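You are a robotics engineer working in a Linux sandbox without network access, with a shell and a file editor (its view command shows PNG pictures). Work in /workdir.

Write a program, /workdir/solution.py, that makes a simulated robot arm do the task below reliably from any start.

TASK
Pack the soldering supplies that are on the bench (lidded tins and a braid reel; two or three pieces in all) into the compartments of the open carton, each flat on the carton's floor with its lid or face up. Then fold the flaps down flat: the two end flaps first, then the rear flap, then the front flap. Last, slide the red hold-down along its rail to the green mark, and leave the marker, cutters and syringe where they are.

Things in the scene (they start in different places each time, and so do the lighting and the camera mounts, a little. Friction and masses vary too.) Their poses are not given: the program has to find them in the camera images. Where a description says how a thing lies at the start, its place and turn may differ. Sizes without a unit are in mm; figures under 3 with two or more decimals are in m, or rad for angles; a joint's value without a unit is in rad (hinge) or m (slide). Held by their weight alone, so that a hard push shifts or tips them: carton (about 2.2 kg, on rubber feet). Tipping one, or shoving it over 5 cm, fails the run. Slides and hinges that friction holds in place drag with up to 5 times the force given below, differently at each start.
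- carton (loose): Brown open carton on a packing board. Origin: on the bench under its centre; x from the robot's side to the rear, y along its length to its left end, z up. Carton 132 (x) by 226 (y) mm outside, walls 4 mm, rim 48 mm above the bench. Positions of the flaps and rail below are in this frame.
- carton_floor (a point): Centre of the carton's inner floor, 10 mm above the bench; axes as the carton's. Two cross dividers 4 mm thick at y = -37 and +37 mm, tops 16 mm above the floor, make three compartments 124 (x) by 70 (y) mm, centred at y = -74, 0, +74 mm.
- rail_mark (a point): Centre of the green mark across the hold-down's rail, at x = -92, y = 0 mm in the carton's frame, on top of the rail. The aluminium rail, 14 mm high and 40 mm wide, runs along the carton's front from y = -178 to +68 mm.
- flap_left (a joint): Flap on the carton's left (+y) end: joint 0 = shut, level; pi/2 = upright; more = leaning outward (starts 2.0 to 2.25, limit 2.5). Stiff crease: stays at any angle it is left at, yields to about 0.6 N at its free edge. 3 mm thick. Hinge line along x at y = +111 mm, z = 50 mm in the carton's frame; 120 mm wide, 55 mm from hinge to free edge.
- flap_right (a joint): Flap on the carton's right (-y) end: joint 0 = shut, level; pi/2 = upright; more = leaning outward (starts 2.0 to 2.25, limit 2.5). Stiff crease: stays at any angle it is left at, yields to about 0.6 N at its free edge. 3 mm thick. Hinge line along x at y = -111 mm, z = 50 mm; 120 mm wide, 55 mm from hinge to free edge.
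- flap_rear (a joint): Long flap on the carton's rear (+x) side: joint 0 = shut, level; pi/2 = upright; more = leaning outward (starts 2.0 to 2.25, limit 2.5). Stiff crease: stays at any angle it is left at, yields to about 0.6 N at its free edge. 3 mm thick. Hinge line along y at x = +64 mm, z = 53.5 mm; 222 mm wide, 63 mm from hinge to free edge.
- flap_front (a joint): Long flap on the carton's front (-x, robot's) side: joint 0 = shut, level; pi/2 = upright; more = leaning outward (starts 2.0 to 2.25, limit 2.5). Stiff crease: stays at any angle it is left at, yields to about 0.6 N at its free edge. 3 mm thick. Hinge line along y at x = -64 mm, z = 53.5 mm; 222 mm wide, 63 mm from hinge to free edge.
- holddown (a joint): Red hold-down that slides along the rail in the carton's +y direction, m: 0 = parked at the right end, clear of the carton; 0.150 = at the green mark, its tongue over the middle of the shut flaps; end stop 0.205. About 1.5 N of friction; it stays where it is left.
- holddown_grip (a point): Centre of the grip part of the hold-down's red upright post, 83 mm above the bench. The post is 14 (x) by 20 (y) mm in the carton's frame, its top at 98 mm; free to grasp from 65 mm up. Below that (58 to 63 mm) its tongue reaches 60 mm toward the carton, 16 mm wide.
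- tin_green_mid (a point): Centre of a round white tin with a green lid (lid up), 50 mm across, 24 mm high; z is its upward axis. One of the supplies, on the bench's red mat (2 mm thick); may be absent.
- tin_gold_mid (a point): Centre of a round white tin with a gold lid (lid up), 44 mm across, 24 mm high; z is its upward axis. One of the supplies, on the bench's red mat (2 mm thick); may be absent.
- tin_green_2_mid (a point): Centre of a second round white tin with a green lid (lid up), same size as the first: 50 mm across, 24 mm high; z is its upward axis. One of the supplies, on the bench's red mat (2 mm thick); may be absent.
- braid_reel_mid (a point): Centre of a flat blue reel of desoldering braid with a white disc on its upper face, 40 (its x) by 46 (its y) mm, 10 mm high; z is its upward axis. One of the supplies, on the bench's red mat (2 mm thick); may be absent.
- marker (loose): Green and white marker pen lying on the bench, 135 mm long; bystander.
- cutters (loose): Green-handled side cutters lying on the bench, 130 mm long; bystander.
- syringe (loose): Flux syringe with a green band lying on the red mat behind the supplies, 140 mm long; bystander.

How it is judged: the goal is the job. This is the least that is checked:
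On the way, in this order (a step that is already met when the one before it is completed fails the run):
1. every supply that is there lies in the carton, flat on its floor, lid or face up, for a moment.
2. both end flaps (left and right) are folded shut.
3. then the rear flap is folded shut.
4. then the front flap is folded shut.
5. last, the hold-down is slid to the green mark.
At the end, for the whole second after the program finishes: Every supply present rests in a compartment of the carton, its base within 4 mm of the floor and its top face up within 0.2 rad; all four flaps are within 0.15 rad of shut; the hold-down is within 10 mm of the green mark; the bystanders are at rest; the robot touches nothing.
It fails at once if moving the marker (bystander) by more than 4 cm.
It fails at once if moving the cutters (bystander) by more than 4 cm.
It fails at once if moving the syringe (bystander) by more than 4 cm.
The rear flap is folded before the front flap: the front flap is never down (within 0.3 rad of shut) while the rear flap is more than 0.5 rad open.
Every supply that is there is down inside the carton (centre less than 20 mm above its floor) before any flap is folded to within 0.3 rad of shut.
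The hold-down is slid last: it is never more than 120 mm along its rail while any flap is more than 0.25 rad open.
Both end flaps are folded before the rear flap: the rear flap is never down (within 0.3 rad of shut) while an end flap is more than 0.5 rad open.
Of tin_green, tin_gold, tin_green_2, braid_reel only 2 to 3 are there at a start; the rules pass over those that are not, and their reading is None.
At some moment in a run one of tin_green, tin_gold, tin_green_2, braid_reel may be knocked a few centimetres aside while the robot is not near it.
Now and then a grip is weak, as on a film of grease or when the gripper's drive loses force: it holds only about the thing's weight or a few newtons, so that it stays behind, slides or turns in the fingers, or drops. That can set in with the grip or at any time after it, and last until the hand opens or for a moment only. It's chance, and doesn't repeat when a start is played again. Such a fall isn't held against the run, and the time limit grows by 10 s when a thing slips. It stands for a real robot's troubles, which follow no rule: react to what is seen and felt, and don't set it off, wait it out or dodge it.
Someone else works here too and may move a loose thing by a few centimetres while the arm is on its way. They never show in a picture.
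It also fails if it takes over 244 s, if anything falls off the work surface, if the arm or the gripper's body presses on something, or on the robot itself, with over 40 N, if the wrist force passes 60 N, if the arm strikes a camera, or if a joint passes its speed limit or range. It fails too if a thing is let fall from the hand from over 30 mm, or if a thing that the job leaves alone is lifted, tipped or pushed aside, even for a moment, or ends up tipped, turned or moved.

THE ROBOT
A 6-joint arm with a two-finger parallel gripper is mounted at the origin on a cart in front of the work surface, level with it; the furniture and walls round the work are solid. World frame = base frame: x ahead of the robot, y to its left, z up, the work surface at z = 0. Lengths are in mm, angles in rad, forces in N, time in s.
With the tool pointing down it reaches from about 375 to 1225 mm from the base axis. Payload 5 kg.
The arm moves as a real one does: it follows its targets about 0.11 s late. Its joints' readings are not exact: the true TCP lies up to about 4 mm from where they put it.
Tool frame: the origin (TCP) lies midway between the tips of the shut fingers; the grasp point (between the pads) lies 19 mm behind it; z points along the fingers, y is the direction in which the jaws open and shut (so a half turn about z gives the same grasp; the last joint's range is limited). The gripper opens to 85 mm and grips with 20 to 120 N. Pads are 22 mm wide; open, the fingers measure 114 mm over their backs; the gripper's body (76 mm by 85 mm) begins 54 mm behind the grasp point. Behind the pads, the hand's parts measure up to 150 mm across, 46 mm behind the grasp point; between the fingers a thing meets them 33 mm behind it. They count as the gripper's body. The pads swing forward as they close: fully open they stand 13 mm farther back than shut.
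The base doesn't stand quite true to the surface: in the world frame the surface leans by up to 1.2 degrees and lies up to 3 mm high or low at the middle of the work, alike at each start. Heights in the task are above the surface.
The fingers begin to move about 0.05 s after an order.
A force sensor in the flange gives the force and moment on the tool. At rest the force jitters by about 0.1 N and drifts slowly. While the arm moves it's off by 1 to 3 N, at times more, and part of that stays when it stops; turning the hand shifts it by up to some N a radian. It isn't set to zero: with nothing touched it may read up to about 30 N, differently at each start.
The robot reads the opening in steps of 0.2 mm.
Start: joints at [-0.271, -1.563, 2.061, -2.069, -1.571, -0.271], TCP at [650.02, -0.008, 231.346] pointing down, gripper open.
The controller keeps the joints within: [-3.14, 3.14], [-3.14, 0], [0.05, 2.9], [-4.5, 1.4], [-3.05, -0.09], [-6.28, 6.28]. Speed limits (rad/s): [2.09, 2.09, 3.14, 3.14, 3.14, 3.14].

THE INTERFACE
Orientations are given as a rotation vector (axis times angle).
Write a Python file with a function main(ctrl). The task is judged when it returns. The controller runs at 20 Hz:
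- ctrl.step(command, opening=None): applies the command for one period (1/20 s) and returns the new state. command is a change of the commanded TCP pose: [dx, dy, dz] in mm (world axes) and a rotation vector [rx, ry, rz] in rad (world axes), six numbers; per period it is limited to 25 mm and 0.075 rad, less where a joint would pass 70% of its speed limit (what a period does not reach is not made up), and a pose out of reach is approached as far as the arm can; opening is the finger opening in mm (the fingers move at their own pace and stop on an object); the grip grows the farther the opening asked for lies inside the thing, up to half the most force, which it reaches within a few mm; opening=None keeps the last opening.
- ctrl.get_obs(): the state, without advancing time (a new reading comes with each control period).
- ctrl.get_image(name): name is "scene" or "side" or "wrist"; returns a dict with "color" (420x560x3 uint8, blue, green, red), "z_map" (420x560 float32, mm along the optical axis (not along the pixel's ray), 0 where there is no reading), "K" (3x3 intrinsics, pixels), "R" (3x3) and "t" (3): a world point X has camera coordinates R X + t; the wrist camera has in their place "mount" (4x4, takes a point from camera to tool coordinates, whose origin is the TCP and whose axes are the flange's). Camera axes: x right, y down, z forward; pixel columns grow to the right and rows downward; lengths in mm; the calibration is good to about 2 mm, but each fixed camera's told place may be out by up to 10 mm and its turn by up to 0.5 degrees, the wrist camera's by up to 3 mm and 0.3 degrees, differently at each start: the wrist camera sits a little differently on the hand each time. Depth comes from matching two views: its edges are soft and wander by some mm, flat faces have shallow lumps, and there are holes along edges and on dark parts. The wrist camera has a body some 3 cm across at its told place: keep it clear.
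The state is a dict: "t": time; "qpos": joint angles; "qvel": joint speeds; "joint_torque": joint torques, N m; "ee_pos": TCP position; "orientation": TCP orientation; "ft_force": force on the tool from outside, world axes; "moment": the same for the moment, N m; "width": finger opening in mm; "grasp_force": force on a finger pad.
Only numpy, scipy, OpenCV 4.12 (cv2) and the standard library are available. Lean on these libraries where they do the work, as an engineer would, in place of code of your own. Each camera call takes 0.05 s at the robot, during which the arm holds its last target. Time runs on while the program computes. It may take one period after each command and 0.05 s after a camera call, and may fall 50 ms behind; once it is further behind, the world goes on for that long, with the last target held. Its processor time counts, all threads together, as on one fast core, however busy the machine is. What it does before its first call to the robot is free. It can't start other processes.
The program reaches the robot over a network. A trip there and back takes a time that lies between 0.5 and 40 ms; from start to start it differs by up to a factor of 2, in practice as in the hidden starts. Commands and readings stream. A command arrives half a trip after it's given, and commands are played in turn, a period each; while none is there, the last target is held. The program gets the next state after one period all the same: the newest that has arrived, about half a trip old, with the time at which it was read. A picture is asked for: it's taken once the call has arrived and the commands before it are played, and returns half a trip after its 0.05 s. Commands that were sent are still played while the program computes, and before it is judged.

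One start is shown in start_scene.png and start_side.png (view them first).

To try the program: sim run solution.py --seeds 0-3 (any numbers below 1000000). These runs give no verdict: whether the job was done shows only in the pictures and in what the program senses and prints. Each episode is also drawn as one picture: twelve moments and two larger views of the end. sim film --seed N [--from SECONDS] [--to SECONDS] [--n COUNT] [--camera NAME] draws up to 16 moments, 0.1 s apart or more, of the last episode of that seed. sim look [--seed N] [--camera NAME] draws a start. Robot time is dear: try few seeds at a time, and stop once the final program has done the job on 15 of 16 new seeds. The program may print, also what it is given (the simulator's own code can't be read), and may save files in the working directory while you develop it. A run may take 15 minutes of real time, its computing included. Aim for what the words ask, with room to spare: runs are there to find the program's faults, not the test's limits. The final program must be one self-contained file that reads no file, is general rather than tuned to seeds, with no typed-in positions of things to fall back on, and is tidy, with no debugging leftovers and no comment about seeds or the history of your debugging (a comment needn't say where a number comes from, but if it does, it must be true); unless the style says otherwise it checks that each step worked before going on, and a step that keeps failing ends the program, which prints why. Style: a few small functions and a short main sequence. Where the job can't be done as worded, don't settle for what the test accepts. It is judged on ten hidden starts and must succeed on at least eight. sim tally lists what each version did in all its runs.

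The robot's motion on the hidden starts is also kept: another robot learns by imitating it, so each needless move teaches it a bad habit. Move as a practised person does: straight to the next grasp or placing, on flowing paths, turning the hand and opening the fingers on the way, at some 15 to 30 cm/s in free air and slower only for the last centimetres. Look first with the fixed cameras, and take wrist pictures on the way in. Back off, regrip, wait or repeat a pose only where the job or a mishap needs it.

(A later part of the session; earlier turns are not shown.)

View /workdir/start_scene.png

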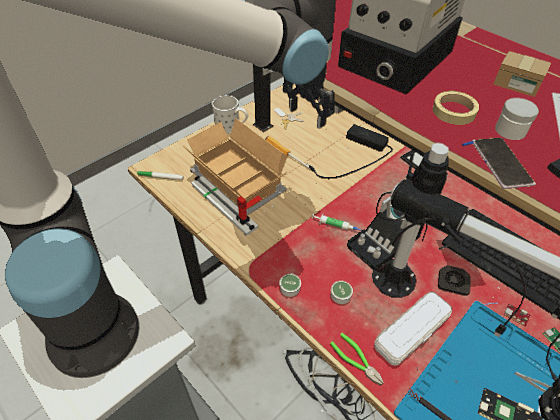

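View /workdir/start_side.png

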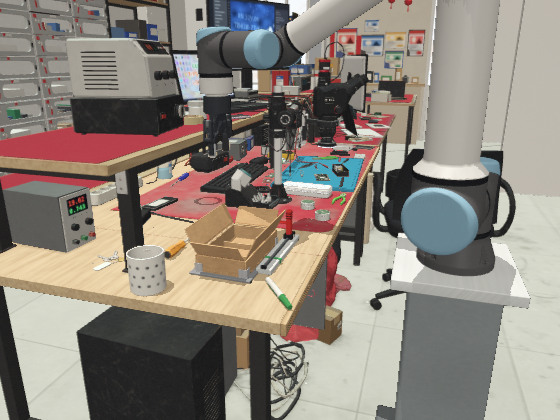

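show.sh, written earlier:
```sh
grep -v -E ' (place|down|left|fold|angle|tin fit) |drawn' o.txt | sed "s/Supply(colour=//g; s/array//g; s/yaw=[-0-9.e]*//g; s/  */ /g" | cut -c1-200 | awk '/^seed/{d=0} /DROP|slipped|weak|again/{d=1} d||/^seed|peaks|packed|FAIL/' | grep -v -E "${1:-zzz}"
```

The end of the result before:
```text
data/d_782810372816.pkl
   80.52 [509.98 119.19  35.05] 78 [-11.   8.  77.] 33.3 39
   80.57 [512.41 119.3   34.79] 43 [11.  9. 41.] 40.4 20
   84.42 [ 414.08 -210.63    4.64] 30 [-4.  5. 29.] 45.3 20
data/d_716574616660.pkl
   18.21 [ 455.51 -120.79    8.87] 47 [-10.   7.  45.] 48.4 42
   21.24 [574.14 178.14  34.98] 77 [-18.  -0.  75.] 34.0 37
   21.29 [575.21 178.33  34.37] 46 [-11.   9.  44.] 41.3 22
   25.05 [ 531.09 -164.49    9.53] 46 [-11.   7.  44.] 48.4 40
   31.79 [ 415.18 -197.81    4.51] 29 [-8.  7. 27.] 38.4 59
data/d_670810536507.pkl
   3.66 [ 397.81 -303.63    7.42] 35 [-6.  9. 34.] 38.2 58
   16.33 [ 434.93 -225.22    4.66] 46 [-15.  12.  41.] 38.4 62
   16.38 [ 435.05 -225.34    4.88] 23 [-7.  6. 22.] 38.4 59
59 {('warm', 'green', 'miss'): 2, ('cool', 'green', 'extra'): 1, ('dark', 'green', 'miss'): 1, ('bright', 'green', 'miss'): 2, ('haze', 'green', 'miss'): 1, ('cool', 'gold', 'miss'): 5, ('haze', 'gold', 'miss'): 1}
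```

```bash
cd /workdir && wc -l work.py && sed -n 1,480p work.py
```

```bash
cd /workdir && sed -n 481,1000p work.py
```

```bash
cd /workdir && cat dev.py dev3.py dev4.py show.sh; sim tally | tail -30
```

```text
987 work.py
"""Pack the soldering supplies into the carton, fold its flaps and slide the hold-down over them.

Lengths are in mm, angles in rad. Planning is done in the bench frame: the world frame levelled
to the work surface. A hand pose is (x, y, z, yaw, lean): yaw is the heading of the hand's camera
side, and lean tilts the hand toward that side.
"""
from collections import Counter, deque, namedtuple
from itertools import product

import cv2
import numpy as np
from scipy import ndimage
from scipy.cluster.hierarchy import fclusterdata
from scipy.optimize import least_squares
from scipy.spatial.transform import Rotation

cv2.setNumThreads(1)
UP = np.array([0.0, 0.0, 1.0])

# The carton, in its own frame. The flaps are listed in folding order.
Flap = namedtuple("Flap", "hinge inward length width")
FLAPS = {
    "right": Flap(np.array([0, -111, 50.0]), np.array([0, 1.0, 0]), 55, 120),
    "left": Flap(np.array([0, 111, 50.0]), np.array([0, -1.0, 0]), 55, 120),
    "rear": Flap(np.array([64, 0, 53.5]), np.array([-1.0, 0, 0]), 63, 222),
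    "front": Flap(np.array([-64, 0, 53.5]), np.array([1.0, 0, 0]), 63, 222),
}
FLAP_THICKNESS = 3.0
FLOOR, DIVIDER_TOP = 10.0, 26.0
COMPARTMENTS = (74.0, 0.0, -74.0)
RAIL_X, RAIL_TOP = -92.0, 14.0
POST_PARKED_Y, POST_TOP, POST_WIDTH = -150.0, 98.0, 20.0

# The supplies: size, width of the coloured top face, and the fingertips' height over the base.
Kind = namedtuple("Kind", "width height face grip")
KINDS = {"green": Kind(50, 24, 40, 6), "gold": Kind(44, 24, 33, 6), "blue": Kind(46, 10, 43, 2.5)}
REEL = "blue"
Supply = namedtuple("Supply", "colour centre up yaw")
Grasp = namedtuple("Grasp", "pose width room")

# Hue range, saturation range and least brightness.
COLOURS = {
    "green": (34, 90, 28, 255, 30), "gold": (20, 32, 120, 255, 40), "blue": (104, 130, 60, 255, 30),
    "brown": (8, 26, 50, 255, 25), "red": (172, 6, 150, 255, 30), "pale": (0, 180, 0, 60, 55),
}

# The hand and its motion.
PAD_HALF = 11.0
CAMERA = np.array([82.0, 0.0, -142.0])    # in the tool's frame
SLACK = 16.0                              # extra opening on the way to a grasp
JAWS_ACROSS, JAWS_ALONG = np.pi / 2, np.pi    # yaws in the carton's frame
PERIOD = 0.05
FAST, BRISK, NEAR, CREEP = 260.0, 180.0, 130.0, 7.0    # mm/s
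TURN_RATES = np.array([1.3, 0.8])         # rad/s in yaw and lean
CLEAR = 128.0                             # fingertip height that passes over the open flaps
TURN_OVER = (0.9, -1.1)                   # leans for gripping and releasing an upside-down supply
BUMP, WEAK = 35.0, 20.0                   # N: an unplanned contact, a failing grip
NEAREST_REACH, WORK_RADIUS = 400.0, 750.0
TRIES = 4


def log(*a): pass  # DEV


class Failure(Exception):
    """The job cannot be completed."""


class Mishap(Exception):
    """Something went wrong that another try at the same step may put right."""


class Lost(Exception):
    """A supply is not where it should be and has to be looked for."""


# ---------------------------------------------------------------- geometry

def turn(yaw):
    return Rotation.from_rotvec(yaw * UP).as_matrix()


def hand_axes(pose):
    """The tool's axes, as columns."""
    return Rotation.from_euler("ZYX", [pose[3], pose[4], np.pi]).as_matrix()


def shifted(pose, offset):
    return np.r_[pose[:3] + offset, pose[3:]]


def backed_off(pose, distance):
    """The pose drawn back along the fingers."""
    return shifted(pose, -distance * hand_axes(pose)[:, 2])


def raised(pose, height=CLEAR):
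    return shifted(pose, max(0, height - pose[2]) * UP)


def pad_retreat(opening):
    """How far the fingertips stand behind the TCP at this opening."""
    return 57.2 - np.sqrt(57.5 ** 2 - (opening / 2 - 5.7) ** 2)


def flap_direction(flap, angle):
    return flap.inward * np.cos(angle) + UP * np.sin(angle)


def centre_height(colour, upness):
    """Height of a supply's centre over its lowest point, given the cosine of its tilt."""
    kind = KINDS[colour]
    return (kind.height * abs(upness) + kind.width * np.sqrt(max(0, 1 - upness ** 2))) / 2


def cylinder_distance(points, centre, axis, width, height):
    along = (points - centre) @ axis
    across = np.linalg.norm(points - centre - np.outer(along, axis), axis=1)
    return np.maximum(across - width / 2, np.abs(along) - height / 2)


def on_supply(points, supply):
    kind = KINDS[supply.colour]
    width = kind.width + 14 * (supply.colour == REEL)    # the reel has corners
    return cylinder_distance(points, supply.centre, supply.up, width, kind.height) < 4


# ---------------------------------------------------------------- seeing

class View:
    """A colour and depth picture as 3-D points, given the camera's axes and place."""

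    def __init__(self, image, axes, eye):
        K, depth = image["K"], image["z_map"]
        v, u = np.indices(depth.shape, np.float32)
        self.rays = cv2.transform(cv2.merge([u, v, np.ones_like(u)]), axes @ np.linalg.inv(K))
        self.eye = eye
        self.points = self.rays * depth[..., None] + eye.astype(np.float32)
        self.valid = depth > 0
        self.hsv = cv2.cvtColor(cv2.GaussianBlur(image["color"], (3, 3), 0), cv2.COLOR_BGR2HSV)

    def mask(self, colour):
        low, high, least, most, brightness = COLOURS[colour]
        h, s, v = cv2.split(self.hsv)
        hue = (h >= low) & (h <= high) if low < high else (h >= low) | (h <= high)
        return hue & (s >= least) & (s <= most) & (v >= brightness)

    def surface(self, colour=None, stride=5):
        """Thinned points and their normals, without the smear along depth edges."""
        p = self.points[::stride, ::stride]
        keep = ndimage.binary_erosion(self.valid[::stride, ::stride])
        normals = np.cross(np.gradient(p, axis=0), np.gradient(p, axis=1))
        normals /= np.linalg.norm(normals, axis=2, keepdims=True) + 1e-9
        sight = self.eye - p
        keep &= np.sum(normals * sight, axis=2) > 0.25 * np.linalg.norm(sight, axis=2)
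        if colour:
            keep &= self.mask(colour)[::stride, ::stride]
        return p[keep], normals[keep]

    def on_plane(self, pixels, point, normal=UP):
        """Where the rays of some pixels meet a plane."""
        rays = self.rays[pixels]
        return self.eye + rays * ((point - self.eye) @ normal / (rays @ normal))[:, None]


class WristView(View):
    """A wrist picture, with the tool's axes and place when it was taken."""

    def __init__(self, image, tool, tcp, mount_error=0.0):
        mount = image["mount"]
        super().__init__(image, tool @ mount[:3, :3], tcp + tool @ (mount[:3, 3] - mount_error))
        self.tool, self.tcp = tool, tcp

    def shows_whole(self, centre):
        """Whether a supply at this point is clear of the picture's border and of the hand."""
        x, y, z = (centre - self.eye) @ self.tool
        return -0.72 * z < x < 0.15 * z and abs(y) < 0.7 * z

    def surroundings(self, colour=None, stride=5):
        """Surface points that are not on the hand."""
        points = self.surface(colour, stride)[0]
        q = (points - self.tcp) @ self.tool
        return points[(q[:, 2] > 8) | (np.abs(q[:, 0]) > 45) | (np.abs(q[:, 1]) > 85)]


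def mount_error(image, opening):
    """How far the wrist camera misplaces the hand's own finger pads, in tool coordinates."""
    view = WristView(image, np.eye(3), np.zeros(3))
    tip = -pad_retreat(opening)
    p = view.points[view.valid]
    p = p[(p[:, 2] > tip - 32) & (p[:, 2] < tip - 10) & (np.abs(p[:, 0]) < 25)]
    inner = p[(np.abs(p[:, 0]) < 6) & (np.abs(np.abs(p[:, 1]) - opening / 2) < 6), 1]
    dy = (np.median(inner[inner < 0]) + np.median(inner[inner > 0])) / 2
    side = np.median(p[np.abs(np.abs(p[:, 1] - dy) - opening / 2 - 4) < 2, 0])
    # A pad's side is a grey strip that starts, against the black finger, 42 mm behind the tip.
    along = np.arange(-50, -20, 0.1)
    across = np.outer([-1, 1], opening / 2 + np.arange(1.5, 5)).reshape(-1, 1)
    strip = np.stack(np.broadcast_arrays(side, dy + across, tip + along), axis=-1)
    pixels = (strip - view.eye) @ image["mount"][:3, :3] @ image["K"].T
    pixels = (pixels[..., :2] / pixels[..., 2:]).astype(np.float32)
    grey = cv2.remap(image["color"].astype(np.float32), pixels, None, cv2.INTER_LINEAR).mean(axis=(0, 2))
    start = along[np.argmax(grey > 0.75 * grey[:30].mean() + 0.25 * grey[-100:].mean())]
    return np.array([side - PAD_HALF, dy, start + 42])


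def bench_frame(points):
    """Axes and origin of the work surface, from points many of which lie on it."""
    points = points[np.abs(points[:, 2]) < 30]
    terms = np.c_[points[:, :2], np.ones(len(points))]
    counts, edges = np.histogram(points[:, 2], 15)
    plane = np.array([0, 0, edges[np.argmax(counts)] + 2])
    for gate in (6, 5, 4, 3, 3, 2):
        near = np.abs(terms @ plane - points[:, 2]) < gate
        plane = np.linalg.lstsq(terms[near], points[near, 2], rcond=None)[0]
    return Rotation.from_rotvec([plane[1], -plane[0], 0]).as_matrix(), plane[2] * UP


def blobs(mask):
    """The pixels of each patch of a mask, joined across lettering and filled."""
    joined = cv2.morphologyEx(mask.astype(np.uint8), cv2.MORPH_CLOSE, np.ones((5, 5), np.uint8))
    contours, nesting = cv2.findContours(joined, cv2.RETR_CCOMP, cv2.CHAIN_APPROX_SIMPLE)
    for index, contour in enumerate(contours):
        if nesting[0, index, 3] < 0 and 40 < cv2.contourArea(contour) < 20000:
            left, top, width, height = cv2.boundingRect(contour)
            patch = np.zeros((height, width), np.uint8)
            cv2.fillConvexPoly(patch, cv2.convexHull(contour) - (left, top), 1)
            rows, cols = np.nonzero(patch)
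            yield rows + top, cols + left


def face_plane(points, eye):
    """A point on the plane through most of the points, and its normal toward the eye."""
    near = np.ones(len(points), bool)
    for _ in range(3):
        point = points[near].mean(axis=0)
        normal = np.linalg.eigh(np.cov(points[near].T))[1][:, 0]
        gap = np.abs((points - point) @ normal)
        near = gap <= np.percentile(gap, 65)
    return point, normal * np.sign(normal @ (eye - point))


def find_supplies(view):
    """Supplies that show a coloured face. Only a wrist picture tells how they are tilted."""
    close, found = isinstance(view, WristView), []
    for colour, kind in KINDS.items():
        mask = view.mask(colour)
        if close and colour != REEL:
            mask &= view.points[..., 2] > FLOOR + 6    # brightly lit wood and cardboard look like gold
        for pixels in blobs(mask):
            points = view.points[pixels][view.valid[pixels]].astype(float)
            if len(points) < 30:
                continue
            point, normal = face_plane(points, view.eye) if close else (np.median(points, axis=0), UP)
            if normal @ (view.eye - point) < 0.45 * np.linalg.norm(view.eye - point):
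                continue
            axes = Rotation.align_vectors([normal], [UP])[0].as_matrix()
            face = ((view.on_plane(pixels, point, normal) - point) @ axes)[:, :2]
            middle, sides, degrees = cv2.minAreaRect(face.astype(np.float32))
            if not 0.7 * kind.face < min(sides) <= max(sides) < min(1.35 * kind.face, 1.4 * min(sides)):
                continue
            up, disc = normal, ~mask[pixels]
            if colour == REEL and disc.mean() > 0.1:
                middle = np.median(face[disc], axis=0)
            elif colour == REEL and close:
                up = -normal
            found.append(Supply(colour, point + axes @ [*middle, -kind.height / 2], up, np.radians(degrees)))
    return found


def fit_tin(points, eye, kind):
    """Centre and axis of the tin that fits the points best, and the share of them it explains."""
    def misfit(x):
        return cylinder_distance(points, x[:3], x[3:] / np.linalg.norm(x[3:]), kind.width, kind.height)

    middle = points.mean(axis=0)
    behind = middle + 12 * (middle - eye) / np.linalg.norm(middle - eye)
    axes = [UP] + [turn(yaw)[0] for yaw in np.arange(4) * np.pi / 4]
    fits = [least_squares(misfit, np.r_[behind, 20 * axis], loss="soft_l1", max_nfev=25) for axis in axes]
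    fit = min(fits, key=lambda result: result.cost)
    return fit.x[:3], fit.x[3:] / np.linalg.norm(fit.x[3:]), np.mean(np.abs(fit.fun) < 1.5)


def shows_lid(view, cap, axis, kind):
    """Whether the end of a tin that faces the camera has more colour than its white side."""
    rays = view.on_plane(view.valid, cap, axis)
    on_cap = np.linalg.norm(rays - cap, axis=1) < 14
    on_side = np.abs(cylinder_distance(view.points[view.valid], cap - axis * kind.height / 2, axis, kind.width, kind.height)) < 2
    saturation = view.hsv[view.valid, 1]
    return on_cap.any() and np.median(saturation[on_cap]) > np.percentile(saturation[on_side], 25) + 25


def find_all_supplies(view, colour):
    """The supplies in a wrist picture, including a tin of this colour on its side or upside down."""
    found, kind = find_supplies(view), KINDS[colour]
    points = view.surroundings("pale", stride=3).astype(float)
    points = points[(points[:, 2] > 18) & (points[:, 2] < 110)]
    for supply in found:
        points = points[~on_supply(points, supply)]
    labels = fclusterdata(points, 7, "distance") if len(points) > 1 and colour != REEL else []
    for label in set(labels):
        patch = points[labels == label]
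        if len(patch) < 40 or not 28 < np.ptp(patch, axis=0).max() < 64:
            continue
        centre, axis, share = fit_tin(patch, view.eye, kind)
        base = centre[2] - centre_height(colour, axis[2])
        log("tin fit", colour, centre, axis, share, len(patch), base, view.shows_whole(centre))
        if share > 0.8 and -4 < base < DIVIDER_TOP + 12 and view.shows_whole(centre):
            axis *= np.sign(axis @ (view.eye - centre))
            lid_shows = shows_lid(view, centre + axis * kind.height / 2, axis, kind)
            found.append(Supply(colour, centre, axis if lid_shows else -axis, 0.0))
    return found


def find_post_and_mark(view, carton):
    """The middle of the top of the hold-down's post, and of the green mark."""
    points, normals = view.surface("red", stride=2)
    top = points[(np.abs(points[:, 2] - carton.origin[2] - POST_TOP) < 4) & (normals[:, 2] > 0.8)]
    green = view.on_plane(view.mask("green"), carton.origin + RAIL_TOP * UP)
    mark = green[(np.abs(carton.local(green)[:, :2] - [RAIL_X, 0]) < 60).all(axis=1)]
    if len(top) < 8 or len(mark) < 30:
        raise Mishap("the hold-down or its mark is not in sight")
    return np.median(top, axis=0), np.median(mark, axis=0)


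class Overview:
    """The fixed camera over the bench, levelled to the work surface."""

    def __init__(self, ctrl, hand):
        self.ctrl = ctrl
        self.axes, self.origin = np.eye(3), np.zeros(3)
        view = self.look()
        p = view.surface(stride=3)[0]
        self.axes, self.origin = bench_frame(p[np.linalg.norm(p[:, :2], axis=1) < WORK_RADIUS])
        p, green = ((points - self.origin) @ self.axes for points in (p, view.surface("green", stride=3)[0]))
        off_robot = (p[:, 0] > 300) & (p[:, 2] < 430) & (np.linalg.norm(p[:, :2] - hand[:2], axis=1) > 130)
        self.fixtures = p[off_robot & (p[:, 2] > 45)]
        self.bystanders = green[np.abs(green[:, 2]) < 16] * [1, 1, 0] + 20 * UP    # all three have green parts

    def look(self):
        image = self.ctrl.get_image("scene")
        return View(image, self.axes.T @ image["R"].T, (-image["R"].T @ image["t"] - self.origin) @ self.axes)

    def supplies(self, carton):
        """The supplies that lie face up on the bench, outside the carton."""
        return [s for s in find_supplies(self.look())
                if np.linalg.norm(s.centre[:2]) < WORK_RADIUS and -11 < s.centre[2] - KINDS[s.colour].height / 2 < 20
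                and (np.abs(carton.local(s.centre)[:2]) > [70, 115]).any()]


class Carton:
    """The carton's pose and flap angles, kept up to date by fitting its faces to wrist pictures."""

    def __init__(self, view):
        points, normals = view.surface("brown")
        floor = points[(np.abs(points[:, 2] - FLOOR) < 2.5) & (normals[:, 2] > 0.95)]
        if len(floor) < 50:
            raise Failure("the carton is not in sight")
        self.origin = np.median(floor, axis=0) - FLOOR * UP
        self.yaw = 0.0
        self.angles = dict.fromkeys(FLAPS, 2.12)
        self.track(view)
        self.track(view)

    def local(self, points):
        return (points - self.origin) @ turn(self.yaw)

    def bench(self, points):
        return np.asarray(points) @ turn(self.yaw).T + self.origin

    def pose(self, point, yaw, lean=0.0):
        """A hand pose given in the carton's frame."""
        return np.r_[self.bench(point), self.yaw + yaw, lean]

    def faces(self):
        """Flaps, floor and walls as slabs: centres, axes (the last is the normal), half sizes."""
        slabs = []
        for name, flap in FLAPS.items():
            radial = flap_direction(flap, self.angles[name])
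            axes = [radial, np.cross(flap.inward, UP), flap_direction(flap, self.angles[name] + np.pi / 2)]
            half = [flap.length / 2, flap.width / 2, FLAP_THICKNESS / 2]
            slabs.append((flap.hinge + radial * flap.length / 2, axes, half))
        x, y, z = np.eye(3)
        slabs.append((FLOOR * z, [x, y, z], [62, 109, 0]))
        for sign in (-1, 1):
            slabs.append(([sign * 64, 0, 29], [y, z, x], [109, 19, 2]))
            slabs.append(([0, sign * 111, 29], [x, z, y], [62, 19, 2]))
        return [np.array(column, float) for column in zip(*slabs)]

    def fit(self, points, normals, eye, gates):
        """Point-to-plane fit that leaves unseen values alone; returns how many points it explains."""
        for gate in gates:
            q = self.local(points)
            centres, axes, half = self.faces()
            facing = np.sign(np.sum((self.local(eye) - centres) * axes[:, 2], axis=1))
            outward = axes[:, 2] * facing[:, None]
            offset = np.tensordot(q, axes, (1, 2)) - np.einsum("fj,fij->fi", centres, axes)
            gap = offset[..., 2] * facing - half[:, 2]
            beyond = np.maximum(np.abs(offset[..., :2]) - half[:, :2] + 4, 0)
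            distance = np.sqrt(gap ** 2 + beyond[..., 0] ** 2 + beyond[..., 1] ** 2)
            agree = normals @ turn(self.yaw) @ outward.T
            index, face = np.arange(len(q)), np.argmin(distance + 300 * (1 - agree), axis=1)
            good = (distance[index, face] < gate) & (agree[index, face] > 0.93)
            index, face = index[good], face[good]
            radius = offset[index, face, 0] + half[face, 0]
            swing = (face[:, None] == np.arange(len(FLAPS))) * (radius * facing[face])[:, None]
            swing *= (gate < 10) & (np.count_nonzero(np.abs(swing) > 25, axis=0) > 12)
            jacobian = np.c_[outward[face], np.cross(q[index], outward[face])[:, 2], swing]
            damping = np.diag([2, 2, 2, 150, 20, 20, 20, 20.0]) ** 2
            step = np.linalg.solve(jacobian.T @ jacobian + damping, jacobian.T @ gap[index, face])
            self.origin = self.bench(step[:3])
            self.yaw = self.yaw + step[3]
            self.angles = {name: self.angles[name] + change for name, change in zip(FLAPS, step[4:])}
        return np.count_nonzero(np.abs(gap[index, face]) < 2)

    def track(self, view):
        """Update from a picture; a far shift is believed only if it explains clearly more points."""
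        points, normals = view.surface("brown", stride=6)
        q = self.local(points)
        on_divider = (q[:, 2] > FLOOR + 4) & (q[:, 2] < DIVIDER_TOP + 3)
        near = (np.abs(q - 65 * UP) < [160, 200, 60]).all(axis=1) & ~on_divider
        seen = points[near], normals[near], view.eye
        start = self.origin, self.yaw, self.angles
        stayed = self.fit(*seen, gates=(9, 6, 5))
        result = self.origin, self.yaw, self.angles
        self.origin, self.yaw, self.angles = start
        moved = self.fit(*seen, gates=(50, 35, 20, 9, 6, 5))
        if moved < 1.02 * stayed + 15:
            self.origin, self.yaw, self.angles = result
        self.dbg = (int(near.sum()), stayed, moved)  # DEV
        if max(stayed, moved) < 40:
            raise Mishap("the carton is not where it was")

    def measure_flap(self, view, name):
        """One flap's angle, whatever it was thought to be."""
        flap = FLAPS[name]
        points, normals = view.surface("brown", stride=3)
        q, normals = self.local(points) - flap.hinge, normals @ turn(self.yaw)
        inward, height, along = q @ flap.inward, q[:, 2], q @ np.cross(flap.inward, UP)
        radius, angle = np.hypot(inward, height), np.arctan2(height, inward)
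        radial = (inward * (normals @ flap.inward) + height * normals[:, 2]) / radius
        on = (np.abs(along) < 45) & (radius > 15) & (radius < flap.length - 8) & (angle > -0.15) & (np.abs(radial) < 0.35)
        if np.count_nonzero(on) < 30:
            raise Mishap(f"the {name} flap is not in sight")
        self.angles[name] = np.median(angle[on] - FLAP_THICKNESS / 2 / radius[on])
        return self.angles[name]

    def compartment(self, supply):
        """The y of the compartment in which a supply lies flat and face up on the floor, or None."""
        x, y, z = self.local(supply.centre)
        flat = supply.up[2] > np.cos(0.15) and abs(z - KINDS[supply.colour].height / 2 - FLOOR) < 3
        if flat and abs(x) < 62 and abs(y) < 109:
            return min(COMPARTMENTS, key=lambda centre: abs(centre - y))
        return None

    def edges(self):
        """Points on the rim, flap edges, dividers and hold-down, for the hand to keep clear of."""
        lines = [([-62, y, DIVIDER_TOP], [62, y, DIVIDER_TOP]) for y in (-37, 37)]
        lines += [([x, POST_PARKED_Y, RAIL_TOP], [x, POST_PARKED_Y, POST_TOP]) for x in (RAIL_X - 7, RAIL_X + 7)]
        for (name, flap), share in product(FLAPS.items(), (0, 1)):
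            middle = flap.hinge + share * flap.length * flap_direction(flap, self.angles[name])
            half = np.cross(flap.inward, UP) * flap.width / 2
            lines.append((middle - half, middle + half))
        return self.bench(np.vstack([np.linspace(a, b, 25) for a, b in lines]))

    def heading(self, point):
        """The level direction from a point to the carton."""
        toward = (self.origin - point) * [1, 1, 0]
        return toward / max(1, np.linalg.norm(toward))

    def gap(self, point):
        """Level distance from a point to the carton with its open flaps and its hold-down."""
        return np.linalg.norm(np.maximum(np.abs(self.local(point)[:2]) - [105, 160], 0))


# ---------------------------------------------------------------- moving

class Robot:
    """Leads the hand along waypoints; a moving average rounds the corners and eases the speed.

    The hand trails `goal` by a moment, so one move flows into the next.
```

```text
    """

    SMOOTHING = np.hanning(10)[1:-1] / np.hanning(10).sum()

    def __init__(self, ctrl):
        self.ctrl = ctrl
        self.state = ctrl.get_obs()
        self.mount_error = mount_error(ctrl.get_image("wrist"), self.state["width"])
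        self.axes, self.origin = np.eye(3), np.zeros(3)
        self.axes, self.origin = bench_frame(self.look().surface("brown")[0])
        self.rest_force = self.state["ft_force"].copy()
        self.opening = None
        self.held_width = None     # set while a supply is in the fingers
        self.grip_faded = False
        self.resync()
        self.hold(self.pose())

    def pose(self):
        axes = self.axes.T @ Rotation.from_rotvec(self.state["orientation"]).as_matrix()
        yaw, lean, _ = Rotation.from_matrix(axes).as_euler("ZYX")
        position = (self.state["ee_pos"] - self.origin) @ self.axes
        return np.r_[position, (yaw + 0.8) % (2 * np.pi) - 0.8, lean]

    def force(self):
        """The force on the hand, less the sensor's slowly changing offset."""
        return self.state["ft_force"] - self.rest_force

    def look(self):
        """A wrist picture, placed by where the hand was one period before it came back."""
        before = self.ctrl.get_obs()
        image = self.ctrl.get_image("wrist")
        self.state = after = self.ctrl.get_obs()
        share = 1 - PERIOD / max(after["t"] - before["t"], PERIOD)
        start, end = (Rotation.from_rotvec(state["orientation"]) for state in (before, after))
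        tool = self.axes.T @ (start * (start.inv() * end) ** share).as_matrix()
        tcp = (before["ee_pos"] + share * (after["ee_pos"] - before["ee_pos"]) - self.origin) @ self.axes
        return WristView(image, tool, tcp, self.mount_error)

    def resync(self):
        """Take the controller's target to be where the resting hand is."""
        self.sent = self.state["ee_pos"], Rotation.from_rotvec(self.state["orientation"])

    def hold(self, pose):
        """Give up the rest of the path and stay at a pose."""
        self.goal = self.commanded = pose
        self.recent = deque([pose] * len(self.SMOOTHING), len(self.SMOOTHING))

    def step(self):
        """Command one period; returns the step in position."""
        self.recent.append(self.goal)
        self.commanded = self.SMOOTHING @ np.array(self.recent)
        shift = self.axes @ self.commanded[:3] + self.origin - self.sent[0]
        twist = (Rotation.from_matrix(self.axes @ hand_axes(self.commanded)) * self.sent[1].inv()).as_rotvec()
        scale = max(1, np.linalg.norm(shift) / 16, np.linalg.norm(twist) / 0.074)
        shift, twist = shift / scale, twist / scale
        self.state = self.ctrl.step(np.r_[shift, twist], self.opening)
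        self.sent = self.sent[0] + shift, Rotation.from_rotvec(twist) * self.sent[1]
        self.rest_force += np.clip(0.08 * self.force(), -0.3, 0.3)
        return shift

    def advance(self, until=None):
        """One period, alert to bumps and to the grip; stops the hand and says so if `until()`."""
        shift = self.step()
        if until and until():
            self.hold(self.pose())
            return True
        if np.linalg.norm(self.force()) > BUMP and self.force() @ shift < 0:
            self.hold(self.pose())
            raise Mishap("the hand bumped into something")
        if self.held_width and self.state["width"] < self.held_width - 3:
            self.hold(self.commanded)
            self.opening, self.held_width = self.held_width + SLACK, None
            raise Lost("the supply slipped out of the fingers")
        self.grip_faded |= self.state["grasp_force"] < WEAK
        return False

    def move(self, path, speed, until=None):
        path = np.vstack([self.goal, path])
        change = np.abs(np.diff(path, axis=0))
        durations = np.maximum(np.linalg.norm(change[:, :3], axis=1) / speed, np.linalg.norm(change[:, 3:] / TURN_RATES, axis=1))
        times = np.r_[0, np.cumsum(durations)]
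        for time in np.linspace(0, times[-1], int(np.ceil(times[-1] / PERIOD)) + 1)[1:]:
            self.goal = np.array([np.interp(time, times, column) for column in path.T])
            if self.advance(until):
                return True
        return False

    def settle(self, within, until=None):
        """Let the hand catch up with its last waypoint."""
        for _ in range(20):
            if np.linalg.norm((self.pose() - self.goal) * [1, 1, 1, 50, 50]) < within:
                return False
            if self.advance(until):
                return True
        self.resync()
        raise Mishap("the hand does not reach its target")

    def set_fingers(self, opening):
        """Move the fingers until they are at the opening or press on something."""
        self.opening = opening
        for count in range(20):
            width = self.state["width"]
            self.step()
            if abs(self.state["width"] - opening) < 2 or (count > 2 and abs(self.state["width"] - width) < 0.5):
                break

    def let_go(self):
        width, self.held_width = self.held_width, None
        self.set_fingers(width + 8)

    def back_away(self):
        """Rise clear of everything."""
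        if self.goal[2] < CLEAR:
            self.move([raised(backed_off(self.goal, min(40, CLEAR - self.goal[2])))], BRISK)


def retry(robot, what, step, *arguments):
    for _ in range(TRIES):
        try:
            return step(robot, *arguments)
        except Mishap as mishap:
            print(f"{what}: {mishap}")
            robot.back_away()
    raise Failure(f"{what} keeps failing")


# ---------------------------------------------------------------- picking

def clearance(pose, opening, obstacles):
    """Least distance from the obstacles to the hand as it comes in along its fingers to the pose."""
    q = (obstacles - pose[:3]) @ hand_axes(pose)
    tips = pad_retreat(opening)
    middle, half_x, half_y, start, rounding = np.array([
        [0, PAD_HALF, opening / 2 + 8, tips, 0],         # pads
        [0, 13, opening / 2 + 14, tips + 7, 0],          # fingers
        [0, 19, opening / 2 + 33, tips + 38, 0],         # knuckles
        [0, 20, 25, 90, 18],                             # body
        [CAMERA[0], 0, 5, -CAMERA[2], 22],               # camera
        [0, 0, 0, 240, 72],                              # wrist
    ]).T
    outside = np.stack([np.abs(q[:, :1] - middle) - half_x, np.abs(q[:, 1:2]) - half_y, q[:, 2:] + start])
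    distance = np.linalg.norm(np.maximum(outside, 0), axis=0) + np.minimum(outside.max(axis=0), 0)
    return np.min(distance - rounding, initial=100)


def sight_room(pose, target, obstacles):
    """How far the obstacles lie beside the wrist camera's line of sight on the way in."""
    sight = backed_off(pose, 70)[:3] + hand_axes(pose) @ CAMERA - target
    return np.min(np.linalg.norm(np.cross(obstacles - target, sight), axis=1) / np.linalg.norm(sight), initial=100)


def grasp_options(supply, usual_yaw, usual_lean):
    """Ways to grip a supply, as (effort, pose, width): across it, or by its faces if it is on edge."""
    kind, upness = KINDS[supply.colour], supply.up[2]
    base = supply.centre[2] - centre_height(supply.colour, upness)
    quarter_turns = np.pi / 2 * np.arange(-4, 6)
    if supply.colour == REEL:
        yaws = supply.yaw + quarter_turns
    else:
        yaws = np.r_[usual_yaw + 0.25 * np.arange(-12, 13), np.arctan2(supply.up[1], supply.up[0]) + quarter_turns]
    leans = [0.0, 0.15, -0.15, 0.3, -0.3, -0.5]
    if upness < -0.8:
        leans, usual_lean = leans + [TURN_OVER[0]], TURN_OVER[0]
    for yaw, lean in product(yaws[(yaws > 0.3) & (yaws < 4.75)], leans):
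        askew = abs(supply.up @ [-np.sin(yaw), np.cos(yaw), 0])
        if askew < 0.55:
            width, effort = 2 * centre_height(supply.colour, askew), 50 * askew
            rises = (0, 4, 8) if kind.height * abs(upness) > 15 else (0,)
        elif askew > 0.9:
            width, effort, rises = kind.height, 25, (6, 12, 18)
        else:
            continue
        effort += 6 * abs(yaw - usual_yaw) + 27 * abs(lean - usual_lean)
        tips = max(supply.centre[2] - 6, base + kind.grip + PAD_HALF * np.sin(abs(lean)))
        for rise in rises:
            yield effort + 2 * rise, np.r_[supply.centre[:2], tips + rise, yaw, lean], width


def plan_grasp(supply, obstacles, usual_yaw, usual_lean=0.0):
    """The most ordinary grasp that leaves room round the hand and keeps the supply in sight."""
    base = supply.centre[2] - centre_height(supply.colour, supply.up[2])
    near = np.linalg.norm(obstacles[:, :2] - supply.centre[:2], axis=1) < (250 if supply.up[2] > -0.8 else 350)
    obstacles = obstacles[near & (obstacles[:, 2] > base + 7) & ~on_supply(obstacles, supply)]
    tall = obstacles[obstacles[:, 2] > base + 70]
    best, least = None, np.inf
    for effort, tips, width in sorted(grasp_options(supply, usual_yaw, usual_lean), key=lambda option: option[0]):
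        if effort >= least:
            break
        pose = backed_off(tips, -pad_retreat(width))
        if pose[4] and np.linalg.norm(backed_off(pose, 290)[:2]) < NEAREST_REACH:
            continue
        room = clearance(pose, width + SLACK, obstacles)
        cost = effort + 4 * max(0, 6 - room) + 10 * max(0, -room) + max(0, 20 - sight_room(pose, supply.centre, tall))
        if cost < least:
            best, least = Grasp(pose, width, room), cost
    if best is None:
        raise Failure(f"the {supply.colour} supply cannot be gripped as it lies")
    return best


def gateway(carton, pose):
    """The waypoint at which a path between the carton and a pose on the bench is above the flaps."""
    above = raised(backed_off(pose, 85))
    return shifted(above, np.clip(carton.gap(above[:3]) - 75, 0, 110) * carton.heading(above[:3]))


def approach(robot, carton, supply, obstacles):
    """Come in over a supply; returns it and its grasp as the wrist pictures correct them."""
    overhead = obstacles[obstacles[:, 2] > 200]    # the wrist must also clear these on its way from the carton
    obstacles = np.vstack([obstacles, carton.edges(), overhead - 60 * carton.heading(supply.centre)])
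    grasp = plan_grasp(supply, obstacles, carton.yaw + JAWS_ACROSS)
    robot.opening = grasp.width + SLACK
    gate, hover = gateway(carton, grasp.pose), backed_off(grasp.pose, 85)
    if np.linalg.norm((robot.goal - hover)[:2]) < np.linalg.norm((gate - hover)[:2]) or grasp.pose[4] > 0.5:
        gate = raised(hover) if np.abs(robot.goal - hover)[3:].max() > 0.3 else robot.goal
    robot.move([gate, hover], FAST)
    for count in range(TRIES + 1):
        view = robot.look()
        seen = find_supplies(view) if supply.up[2] > 0.9 else find_all_supplies(view, supply.colour)
        seen = [s for s in seen if s.colour == supply.colour and np.linalg.norm(s.centre - supply.centre) < 70
                and carton.compartment(s) is None]
        if not seen:
            robot.settle(within=5)
            continue
        supply, before = min(seen, key=lambda s: np.linalg.norm(s.centre - supply.centre)), grasp.pose
        grasp = plan_grasp(supply, np.vstack([view.surroundings(stride=7), obstacles]), *before[3:])
        robot.opening = grasp.width + np.clip(SLACK + 2 * grasp.room - 4, 8, SLACK)
        log("pick", supply, grasp, view.tcp)
        change = np.linalg.norm((grasp.pose - before) * [1, 1, 1, 40, 40])
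        if count and change < 5:
            return supply, grasp
        if change > 45:
            robot.move([backed_off(grasp.pose, 85)], NEAR)
        robot.move([backed_off(grasp.pose, 40)], NEAR)
    raise Lost(f"the {supply.colour} supply is not where it was seen")


def in_tool_frame(supply, tcp, axes):
    return supply._replace(centre=(supply.centre - tcp) @ axes, up=supply.up @ axes)


def pick(robot, carton, supply, obstacles):
    """Grip a supply; returns it in the tool's frame."""
    supply, grasp = approach(robot, carton, supply, obstacles)
    if grasp.room < -8:
        raise Failure(f"there is no room to grip the {supply.colour} supply")
    robot.move([backed_off(grasp.pose, 8)], NEAR if grasp.room > 3 else 40)
    robot.move([grasp.pose], 50 if grasp.room > 3 else 20)
    robot.settle(within=2.5)
    robot.set_fingers(max(0, grasp.width - 20))
    log("grip", robot.state["width"], robot.state["grasp_force"], robot.force())
    if robot.state["width"] < max(4, grasp.width - 12):
        robot.set_fingers(grasp.width + SLACK)
        raise Lost("the fingers closed on nothing")
    robot.held_width = robot.state["width"]
    held = in_tool_frame(supply, grasp.pose[:3], hand_axes(grasp.pose))
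    up = held.up * ([0, 1, 0] if abs(held.up[1]) > 0.7 else [1, 0, 1])    # the pads square it up
    return held._replace(up=up / np.linalg.norm(up))


def lift(robot, toward):
    """Raise the held supply to a waypoint; a grip that fails at lift-off is given up at once."""
    start = robot.goal

    def fails_early():
        return robot.state["grasp_force"] < WEAK and robot.pose()[2] < start[2] + 8

    if robot.move([shifted(backed_off(start, 15), 20 * UP)], BRISK, fails_early) or robot.move([toward], FAST, fails_early):
        robot.let_go()
        raise Lost("the grip is too weak to lift the supply")


# ---------------------------------------------------------------- packing

def levelling_lean(held, least, most):
    """The lean within limits that brings the held supply nearest to face up, and the tilt left."""
    lean = np.clip(np.arctan2(-held.up[0], -held.up[2]), least, most)
    return lean, np.arccos(np.clip(hand_axes([0, 0, 0, 0, lean])[2] @ held.up, -1, 1))


def set_down_pose(held, pose):
    """The hand pose that stands the held supply on the point of `pose`."""
    axes = hand_axes(pose)
    return shifted(pose, centre_height(held.colour, axes[2] @ held.up) * UP - axes @ held.centre)


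def place(robot, carton, held, slot):
    """Bring the held supply down to a compartment's floor, watching the carton and the grip."""
    lean = levelling_lean(held, -0.3 if slot > -30 else -0.15, 0.3 if slot < 30 else 0.15)[0]

    def over_floor(height):
        return set_down_pose(held, carton.pose([0, slot, FLOOR + height], JAWS_ACROSS, lean))

    def has_slid():
        return robot.grip_faded and robot.state["grasp_force"] > WEAK

    robot.move([over_floor(CLEAR - FLOOR)], FAST)
    for count in range(TRIES):
        view, robot.grip_faded = robot.look(), False
        carton.track(view)
        for seen in find_supplies(view):
            if np.linalg.norm(seen.centre - view.tcp) < 35:
                held = in_tool_frame(seen, view.tcp, view.tool)
        correction = np.linalg.norm((over_floor(0) - robot.goal)[:2])
        log("place", carton.origin, carton.yaw, np.array(list(carton.angles.values())), carton.dbg, held.centre, held.up, correction, view.tcp)
        if count and correction < 4:
            break
        if correction > 8:
            robot.move([raised(over_floor(50), robot.goal[2])], NEAR)
        robot.move([over_floor(50)], BRISK)
    else:
        raise Mishap("the carton does not stand still")
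    if robot.move([over_floor(10)], NEAR, has_slid) or robot.move([over_floor(2.5)], 50, has_slid) or robot.settle(1.5, has_slid):
        raise Mishap("the supply may have slid in the fingers")
    log("down", robot.force())


def leave_compartment(robot, carton, slot):
    """Rise out of the carton, checking on the way that the supply lies as it should."""
    robot.move([raised(robot.goal, 45)], BRISK)
    robot.move([raised(robot.goal, 105)], FAST)
    view = robot.look()
    carton.track(view)
    log("left", [(carton.local(s.centre), s.up) for s in find_supplies(view)], carton.origin)
    if slot not in map(carton.compartment, find_supplies(view)):
        raise Lost("the supply is not seen lying flat in its compartment")
    robot.move([raised(robot.goal)], FAST)


def turning_place(carton, obstacles):
    """A point to the right of the carton where the hand has room to lean away from it."""
    def merit(point):
        poses = [np.r_[point + 15 * UP, np.pi / 2, lean] for lean in (TURN_OVER[1], -0.6, 0)]
        return min(25, *(clearance(pose, 85, obstacles) for pose in poses))

    places = product(NEAREST_REACH + np.array([15, 35, 55]), carton.origin[1] - np.array([360, 330, 390, 300, 270]), [0])
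    return max(map(np.array, places), key=merit)


def turn_over(robot, held, point):
    """Put the held supply down on the bench, turned as far toward face up as the hand can."""
    lean, tilt = levelling_lean(held, TURN_OVER[1], 0.85)
    if tilt > (1.25 if held.colour == REEL else 1.85) or abs(held.up[1]) > 0.7:
        lean = 0.0    # this grip cannot turn it: set it down for a better one
    elif held.colour != REEL and 0.95 < tilt < np.pi / 2:
        lean -= np.sign(lean) * (np.pi / 2 - tilt)    # too steep to fall face up: stand it on edge
    pose = set_down_pose(held, np.r_[point + 6 * UP, np.pi / 2 if lean <= 0 else 1.5 * np.pi, lean])
    log("turn", held, lean, tilt, pose)
    robot.move([np.r_[raised(pose)[:4], 0], raised(pose, 90)], FAST)
    robot.move([shifted(pose, 8 * UP)], NEAR)
    robot.move([pose], 30)
    robot.settle(within=1.5)
    robot.let_go()


def search(robot, overview, carton, packed, wanted, last):
    """Look for the supplies after a mishap; returns the loose ones and counts in the packed ones."""
    robot.back_away()
    robot.opening = max(robot.opening, 62)
    here = np.r_[robot.goal[:4], np.clip(robot.goal[4], -0.3, 0.3)]
    loose = []
    for lookout in (here, carton.pose([0, -30, 180], JAWS_ACROSS), carton.pose([-90, -330, 180], JAWS_ACROSS)):
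        robot.move([lookout], FAST)
        robot.settle(within=2)
        seen = find_all_supplies(robot.look(), last.colour) + overview.supplies(carton)
        packed |= Counter(slot for slot in map(carton.compartment, seen) if slot is not None)
        for supply in seen:
            if carton.compartment(supply) is None and all(np.linalg.norm(supply.centre - s.centre) > 30 for s in loose):
                loose.append(supply)
        log("search", dict(packed), loose)
        if len(loose) + sum(packed.values()) >= wanted:
            return loose
    if not loose:
        raise Failure(f"only {sum(packed.values())} of the {wanted} supplies can be found")
    return loose


def rim_points(supplies):
    ring = 25 * np.array([turn(angle)[0] for angle in np.arange(0, 6, 0.5)]) + 10 * UP
    return np.reshape([supply.centre + ring for supply in supplies], (-1, 3))


def pack(robot, overview, carton):
    """Fill the compartments from the far end, taking the nearest supply first."""
    loose, packed = overview.supplies(carton), Counter()
    if not loose:
        raise Failure("no supplies are in sight")
    wanted = max(len(loose), 2)
    for _ in range(wanted + 2 * TRIES):
        try:
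            if not loose:
                raise Lost("a supply is missing")
            supply = min(loose, key=lambda s: (s.up[2] > 0.9, carton.gap(s.centre)))
            obstacles = np.vstack([overview.fixtures, rim_points([s for s in loose if s is not supply])])
            held = retry(robot, "picking up", pick, carton, supply, obstacles)
            if levelling_lean(held, -0.15, 0.15)[1] > 0.5:
                point = turning_place(carton, np.vstack([obstacles, overview.bystanders, carton.edges()]))
                lift(robot, raised(robot.goal, CLEAR + 30 if carton.gap(supply.centre) < 60 else 90))
                retry(robot, "turning over", turn_over, held, point)
                raise Lost("an upset supply has been set down for a new grip")
            free = [slot for slot in COMPARTMENTS if slot not in packed]
            slot = free[-max(len(loose), wanted - sum(packed.values())):][0]
            lift(robot, gateway(carton, robot.goal))
            retry(robot, "setting down", place, carton, held, slot)
            robot.let_go()
            loose = overview.supplies(carton)
            leave_compartment(robot, carton, slot)
            packed[slot] += 1
        except Lost as loss:
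            print(f"{loss}; looking again")
            loose = search(robot, overview, carton, packed, wanted, supply)
        if not loose and sum(packed.values()) >= wanted:
            return
    raise Failure("packing keeps failing")


# ---------------------------------------------------------------- closing

def fold_path(carton, name):
    """Poses that take the shut fingers' flat side round a flap's hinge, behind its free edge.

    The rear flap stands under the shelf, so there the hand starts leaning toward the robot.
    """
    flap, overlap, path = FLAPS[name], 12, []
    yaw = JAWS_ACROSS if name in ("left", "right") else JAWS_ALONG
    for angle in np.linspace(carton.angles[name] + 0.22, 0.1, 14):
        lean = 0.45 * np.clip((angle - 0.4) / 1.6, 0, 1) if name == "rear" else 0.0
        finger = np.pi / 2 - lean
        edge = flap.length * flap_direction(flap, angle) + FLAP_THICKNESS / 2 * flap_direction(flap, angle + np.pi / 2)
        corner = flap.hinge + edge - overlap * flap_direction(flap, min(angle, finger))
        path.append(carton.pose(corner + PAD_HALF * flap_direction(flap, finger + np.pi / 2), yaw, lean))
    path[0] = shifted(path[0], turn(carton.yaw) @ (2 * UP - 3 * flap.inward))    # room to come down behind it
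    return path


def fold(robot, carton, name):
    """Sweep a flap shut, press it home and check it on the way up."""
    def pressing():
        return robot.force()[2] > 5

    flap = FLAPS[name]
    robot.opening = 0
    entry = raised(fold_path(carton, name)[0])
    inside = np.r_[carton.bench(flap.hinge + 25 * flap.inward)[:2], CLEAR, (robot.goal[3:] + entry[3:]) / 2]
    robot.move([inside, entry] if robot.goal[2] < CLEAR - 1 else [entry], FAST)
    carton.track(robot.look())
    log("fold", name, carton.origin, carton.yaw, np.array(list(carton.angles.values())), carton.dbg)
    path = fold_path(carton, name)
    robot.move([raised(path[0])] + path, NEAR)
    flat = np.r_[path[-1][:2], carton.origin[2] + flap.hinge[2] + FLAP_THICKNESS / 2, path[-1][3:]]
    robot.move([backed_off(flat, 2.5)], 30)
    robot.move([backed_off(flat, -4)], CREEP, until=pressing)
    log("pressed", robot.pose()[2] - flat[2], robot.force())
    carton.angles[name] = 0.0
    robot.move([raised(robot.goal, 100)], BRISK)
    view = robot.look()
    carton.track(view)
    angle = carton.measure_flap(view, name)
    log("angle", name, angle, carton.origin, carton.yaw, carton.dbg)
    if angle > 0.07:
        raise Mishap(f"it still stands at {angle:.2f} rad")


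def slide(robot, carton):
    """Hold the post lightly and slide it to the mark.

    The hand sinks a little on the way: the pads' drag then presses the carton onto the bench,
    which keeps a stiff rail from taking the carton along.
    """
    robot.opening = POST_WIDTH + SLACK
    if robot.goal[2] < CLEAR - 1:
        robot.move([carton.pose([-60, -70, CLEAR], JAWS_ALONG), carton.pose([RAIL_X, POST_PARKED_Y, CLEAR], JAWS_ALONG)], FAST)
    post, mark = find_post_and_mark(robot.look(), carton)
    log("rail", carton.local(post), carton.local(mark))
    grasp, along = np.r_[post - 18 * UP, carton.yaw + JAWS_ALONG, 0], turn(carton.yaw)[:, 1]
    robot.move([raised(grasp), grasp], NEAR)
    robot.settle(within=4)
    robot.set_fingers(POST_WIDTH - 0.3)
    try:
        for _ in range(3):
            distance = (mark - post) @ along
            distance += 2.5 * np.sign(distance)    # the fingers give a little
            robot.move([shifted(robot.goal, -UP), shifted(robot.goal, distance * along - 3 * UP)], 150)
            robot.settle(within=3)
            post, mark = find_post_and_mark(robot.look(), carton)
            log("rail", carton.local(post), carton.local(mark), robot.state["grasp_force"])
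            if abs((mark - post) @ along) < 4.5:
                break
        else:
            raise Mishap("it does not come to the mark")
    finally:
        robot.set_fingers(POST_WIDTH + SLACK)
    robot.move([raised(robot.goal)], BRISK)
    robot.settle(within=1)


def main(ctrl):
    try:
        robot = Robot(ctrl)
        overview, carton = Overview(ctrl, robot.goal), Carton(robot.look())
        pack(robot, overview, carton)
        for name in FLAPS:
            retry(robot, f"folding the {name} flap", fold, carton, name)
        retry(robot, "sliding the hold-down", slide, carton)
        print("done")
    except (Failure, Mishap) as failure:
        print(f"stopped: {failure}")
```

```text
import sys; sys.path.insert(0,'/workdir')
import work as S, numpy as np
from rec import Rec
np.set_printoptions(precision=2,suppress=True,linewidth=250,legacy='1.25')
def main(c):
    c=Rec(c)
    S.log=lambda *a: print(f"{c.get_obs()['t']:.2f} #{len(c.pics)-1}",*[round(x,3) if isinstance(x,float) else x for x in a])
    try: S.main(c)
    finally: c.save('r')
import sys; sys.path.insert(0,'/workdir')
import work as S, numpy as np
from rec import Rec
np.set_printoptions(precision=2,suppress=True,linewidth=250,legacy='1.25')
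class Drop(Rec):
    def setup(s,ca,rng): s.ca=ca;s.rng=rng;s.at=rng.uniform(-260,-60);s.left=0;s.n=0;s.carry=0;s.prev=0;s.which=rng.integers(1,3)
    ca=None
    def step(s,cmd,op=None):
        if s.ca:
            o=s.get_obs();hold=o['grasp_force']>30
            if hold and not s.prev: s.carry+=1
            s.prev=hold
            if s.n==0 and hold and s.carry==s.which and o['ee_pos'][2]>60 and s.ca.local(o['ee_pos'])[1]>s.at:
                s.n=1;s.left=3;s.w=o['width']+3.5;print('DROP at',round(o['t'],2),s.ca.local(o['ee_pos']))
            if s.left: s.left-=1;op=s.w
        return super().step(cmd,op)
def main(c):
    c=Drop(c)
    S.log=lambda *a: print(f"{c.get_obs()['t']:.2f} #{len(c.pics)-1}",*[round(x,3) if isinstance(x,float) else x for x in a])
    r=S.Robot(c);o=S.Overview(c,r.goal);ca=S.Carton(r.look())
    c.setup(ca,np.random.default_rng(int(ca.origin[0]/3)))
    try: S.pack(r,o,ca);print('packed')
    except (S.Failure,S.Mishap) as e: print('FAIL',e)
    finally: c.save('d')
import sys; sys.path.insert(0,'/workdir')
import work as S, numpy as np
from rec import Rec
np.set_printoptions(precision=2,suppress=True,linewidth=250,legacy='1.25')
class Weak(Rec):
    n=0;left=0;ca=None
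    def step(s,cmd,op=None):
        o=s.get_obs()
        if s.ca and s.n==0 and o['grasp_force']>30 and 46<o['width']<48 and s.ca.gap(o['ee_pos'])==0 and cmd[2]<-1 and o['ee_pos'][2]<85: s.n=1;s.left=3;print('WEAK',o['t'])
        if s.left: s.left-=1;op=49.9
        return super().step(cmd,op)
def main(c):
    c=Weak(c)
    S.log=lambda *a: print(f"{c.get_obs()['t']:.2f} #{len(c.pics)-1}",*[round(x,3) if isinstance(x,float) else x for x in a])
    fs,to=S.find_supplies,S.turn_over;lie=[1]
    S.find_supplies=lambda v:[s._replace(up=-s.up) if lie[0] and s.colour=='blue' else s for s in fs(v)]
    def t(*a): lie[0]=0;print('DROP pretend flip');return to(*a)
    S.turn_over=t
    r=S.Robot(c);o=S.Overview(c,r.goal);ca=c.ca=S.Carton(r.look())
    try: S.pack(r,o,ca);print('packed')
    except (S.Failure,S.Mishap) as e: print('FAIL',e)
    finally: c.save('d')
grep -v -E ' (place|down|left|fold|angle|tin fit) |drawn' o.txt | sed "s/Supply(colour=//g; s/array//g; s/yaw=[-0-9.e]*//g; s/  */ /g" | cut -c1-200 | awk '/^seed/{d=0} /DROP|slipped|weak|again/{d=1} d||/^seed|peaks|packed|FAIL/' | grep -v -E "${1:-zzz}"
version 1, probe.py: 18 runs, on seeds 0-5,9-20; peak wrist force 0 N, highest fall 0 mm, largest shift of a thing to be left alone 0 mm
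version 2, probe2.py: 3 runs, on seeds 6-8; peak wrist force 2 N, highest fall 0 mm, largest shift of a thing to be left alone 0 mm
version 3, touch.py: 3 runs, on seeds 0-2; peak wrist force 63 N, highest fall 0 mm, largest shift of a thing to be left alone 0 mm
version 4, touch.py: 4 runs, on seeds 2-5; peak wrist force 26 N, highest fall 0 mm, largest shift of a thing to be left alone 0 mm
version 5, dev.py: 16 runs, on seeds 2-3,21-34; peak wrist force 27 N, highest fall 2 mm, largest shift of a thing to be left alone 0 mm
version 6, dev2.py: 1 runs, on seeds 23; peak wrist force 40 N, highest fall 0 mm, largest shift of a thing to be left alone 0 mm
version 7, dev3.py: 8 runs, on seeds 40-47; peak wrist force 61 N, highest fall 74 mm, largest shift of a thing to be left alone 0 mm
version 8, dev3.py: 16 runs, on seeds 40-52; peak wrist force 31 N, highest fall 98 mm, largest shift of a thing to be left alone 3 mm
version 9, dev4.py: 3 runs, on seeds 46-47,49; peak wrist force 54 N, highest fall 36 mm, largest shift of a thing to be left alone 0 mm
The program as it stands hasn't run.
```

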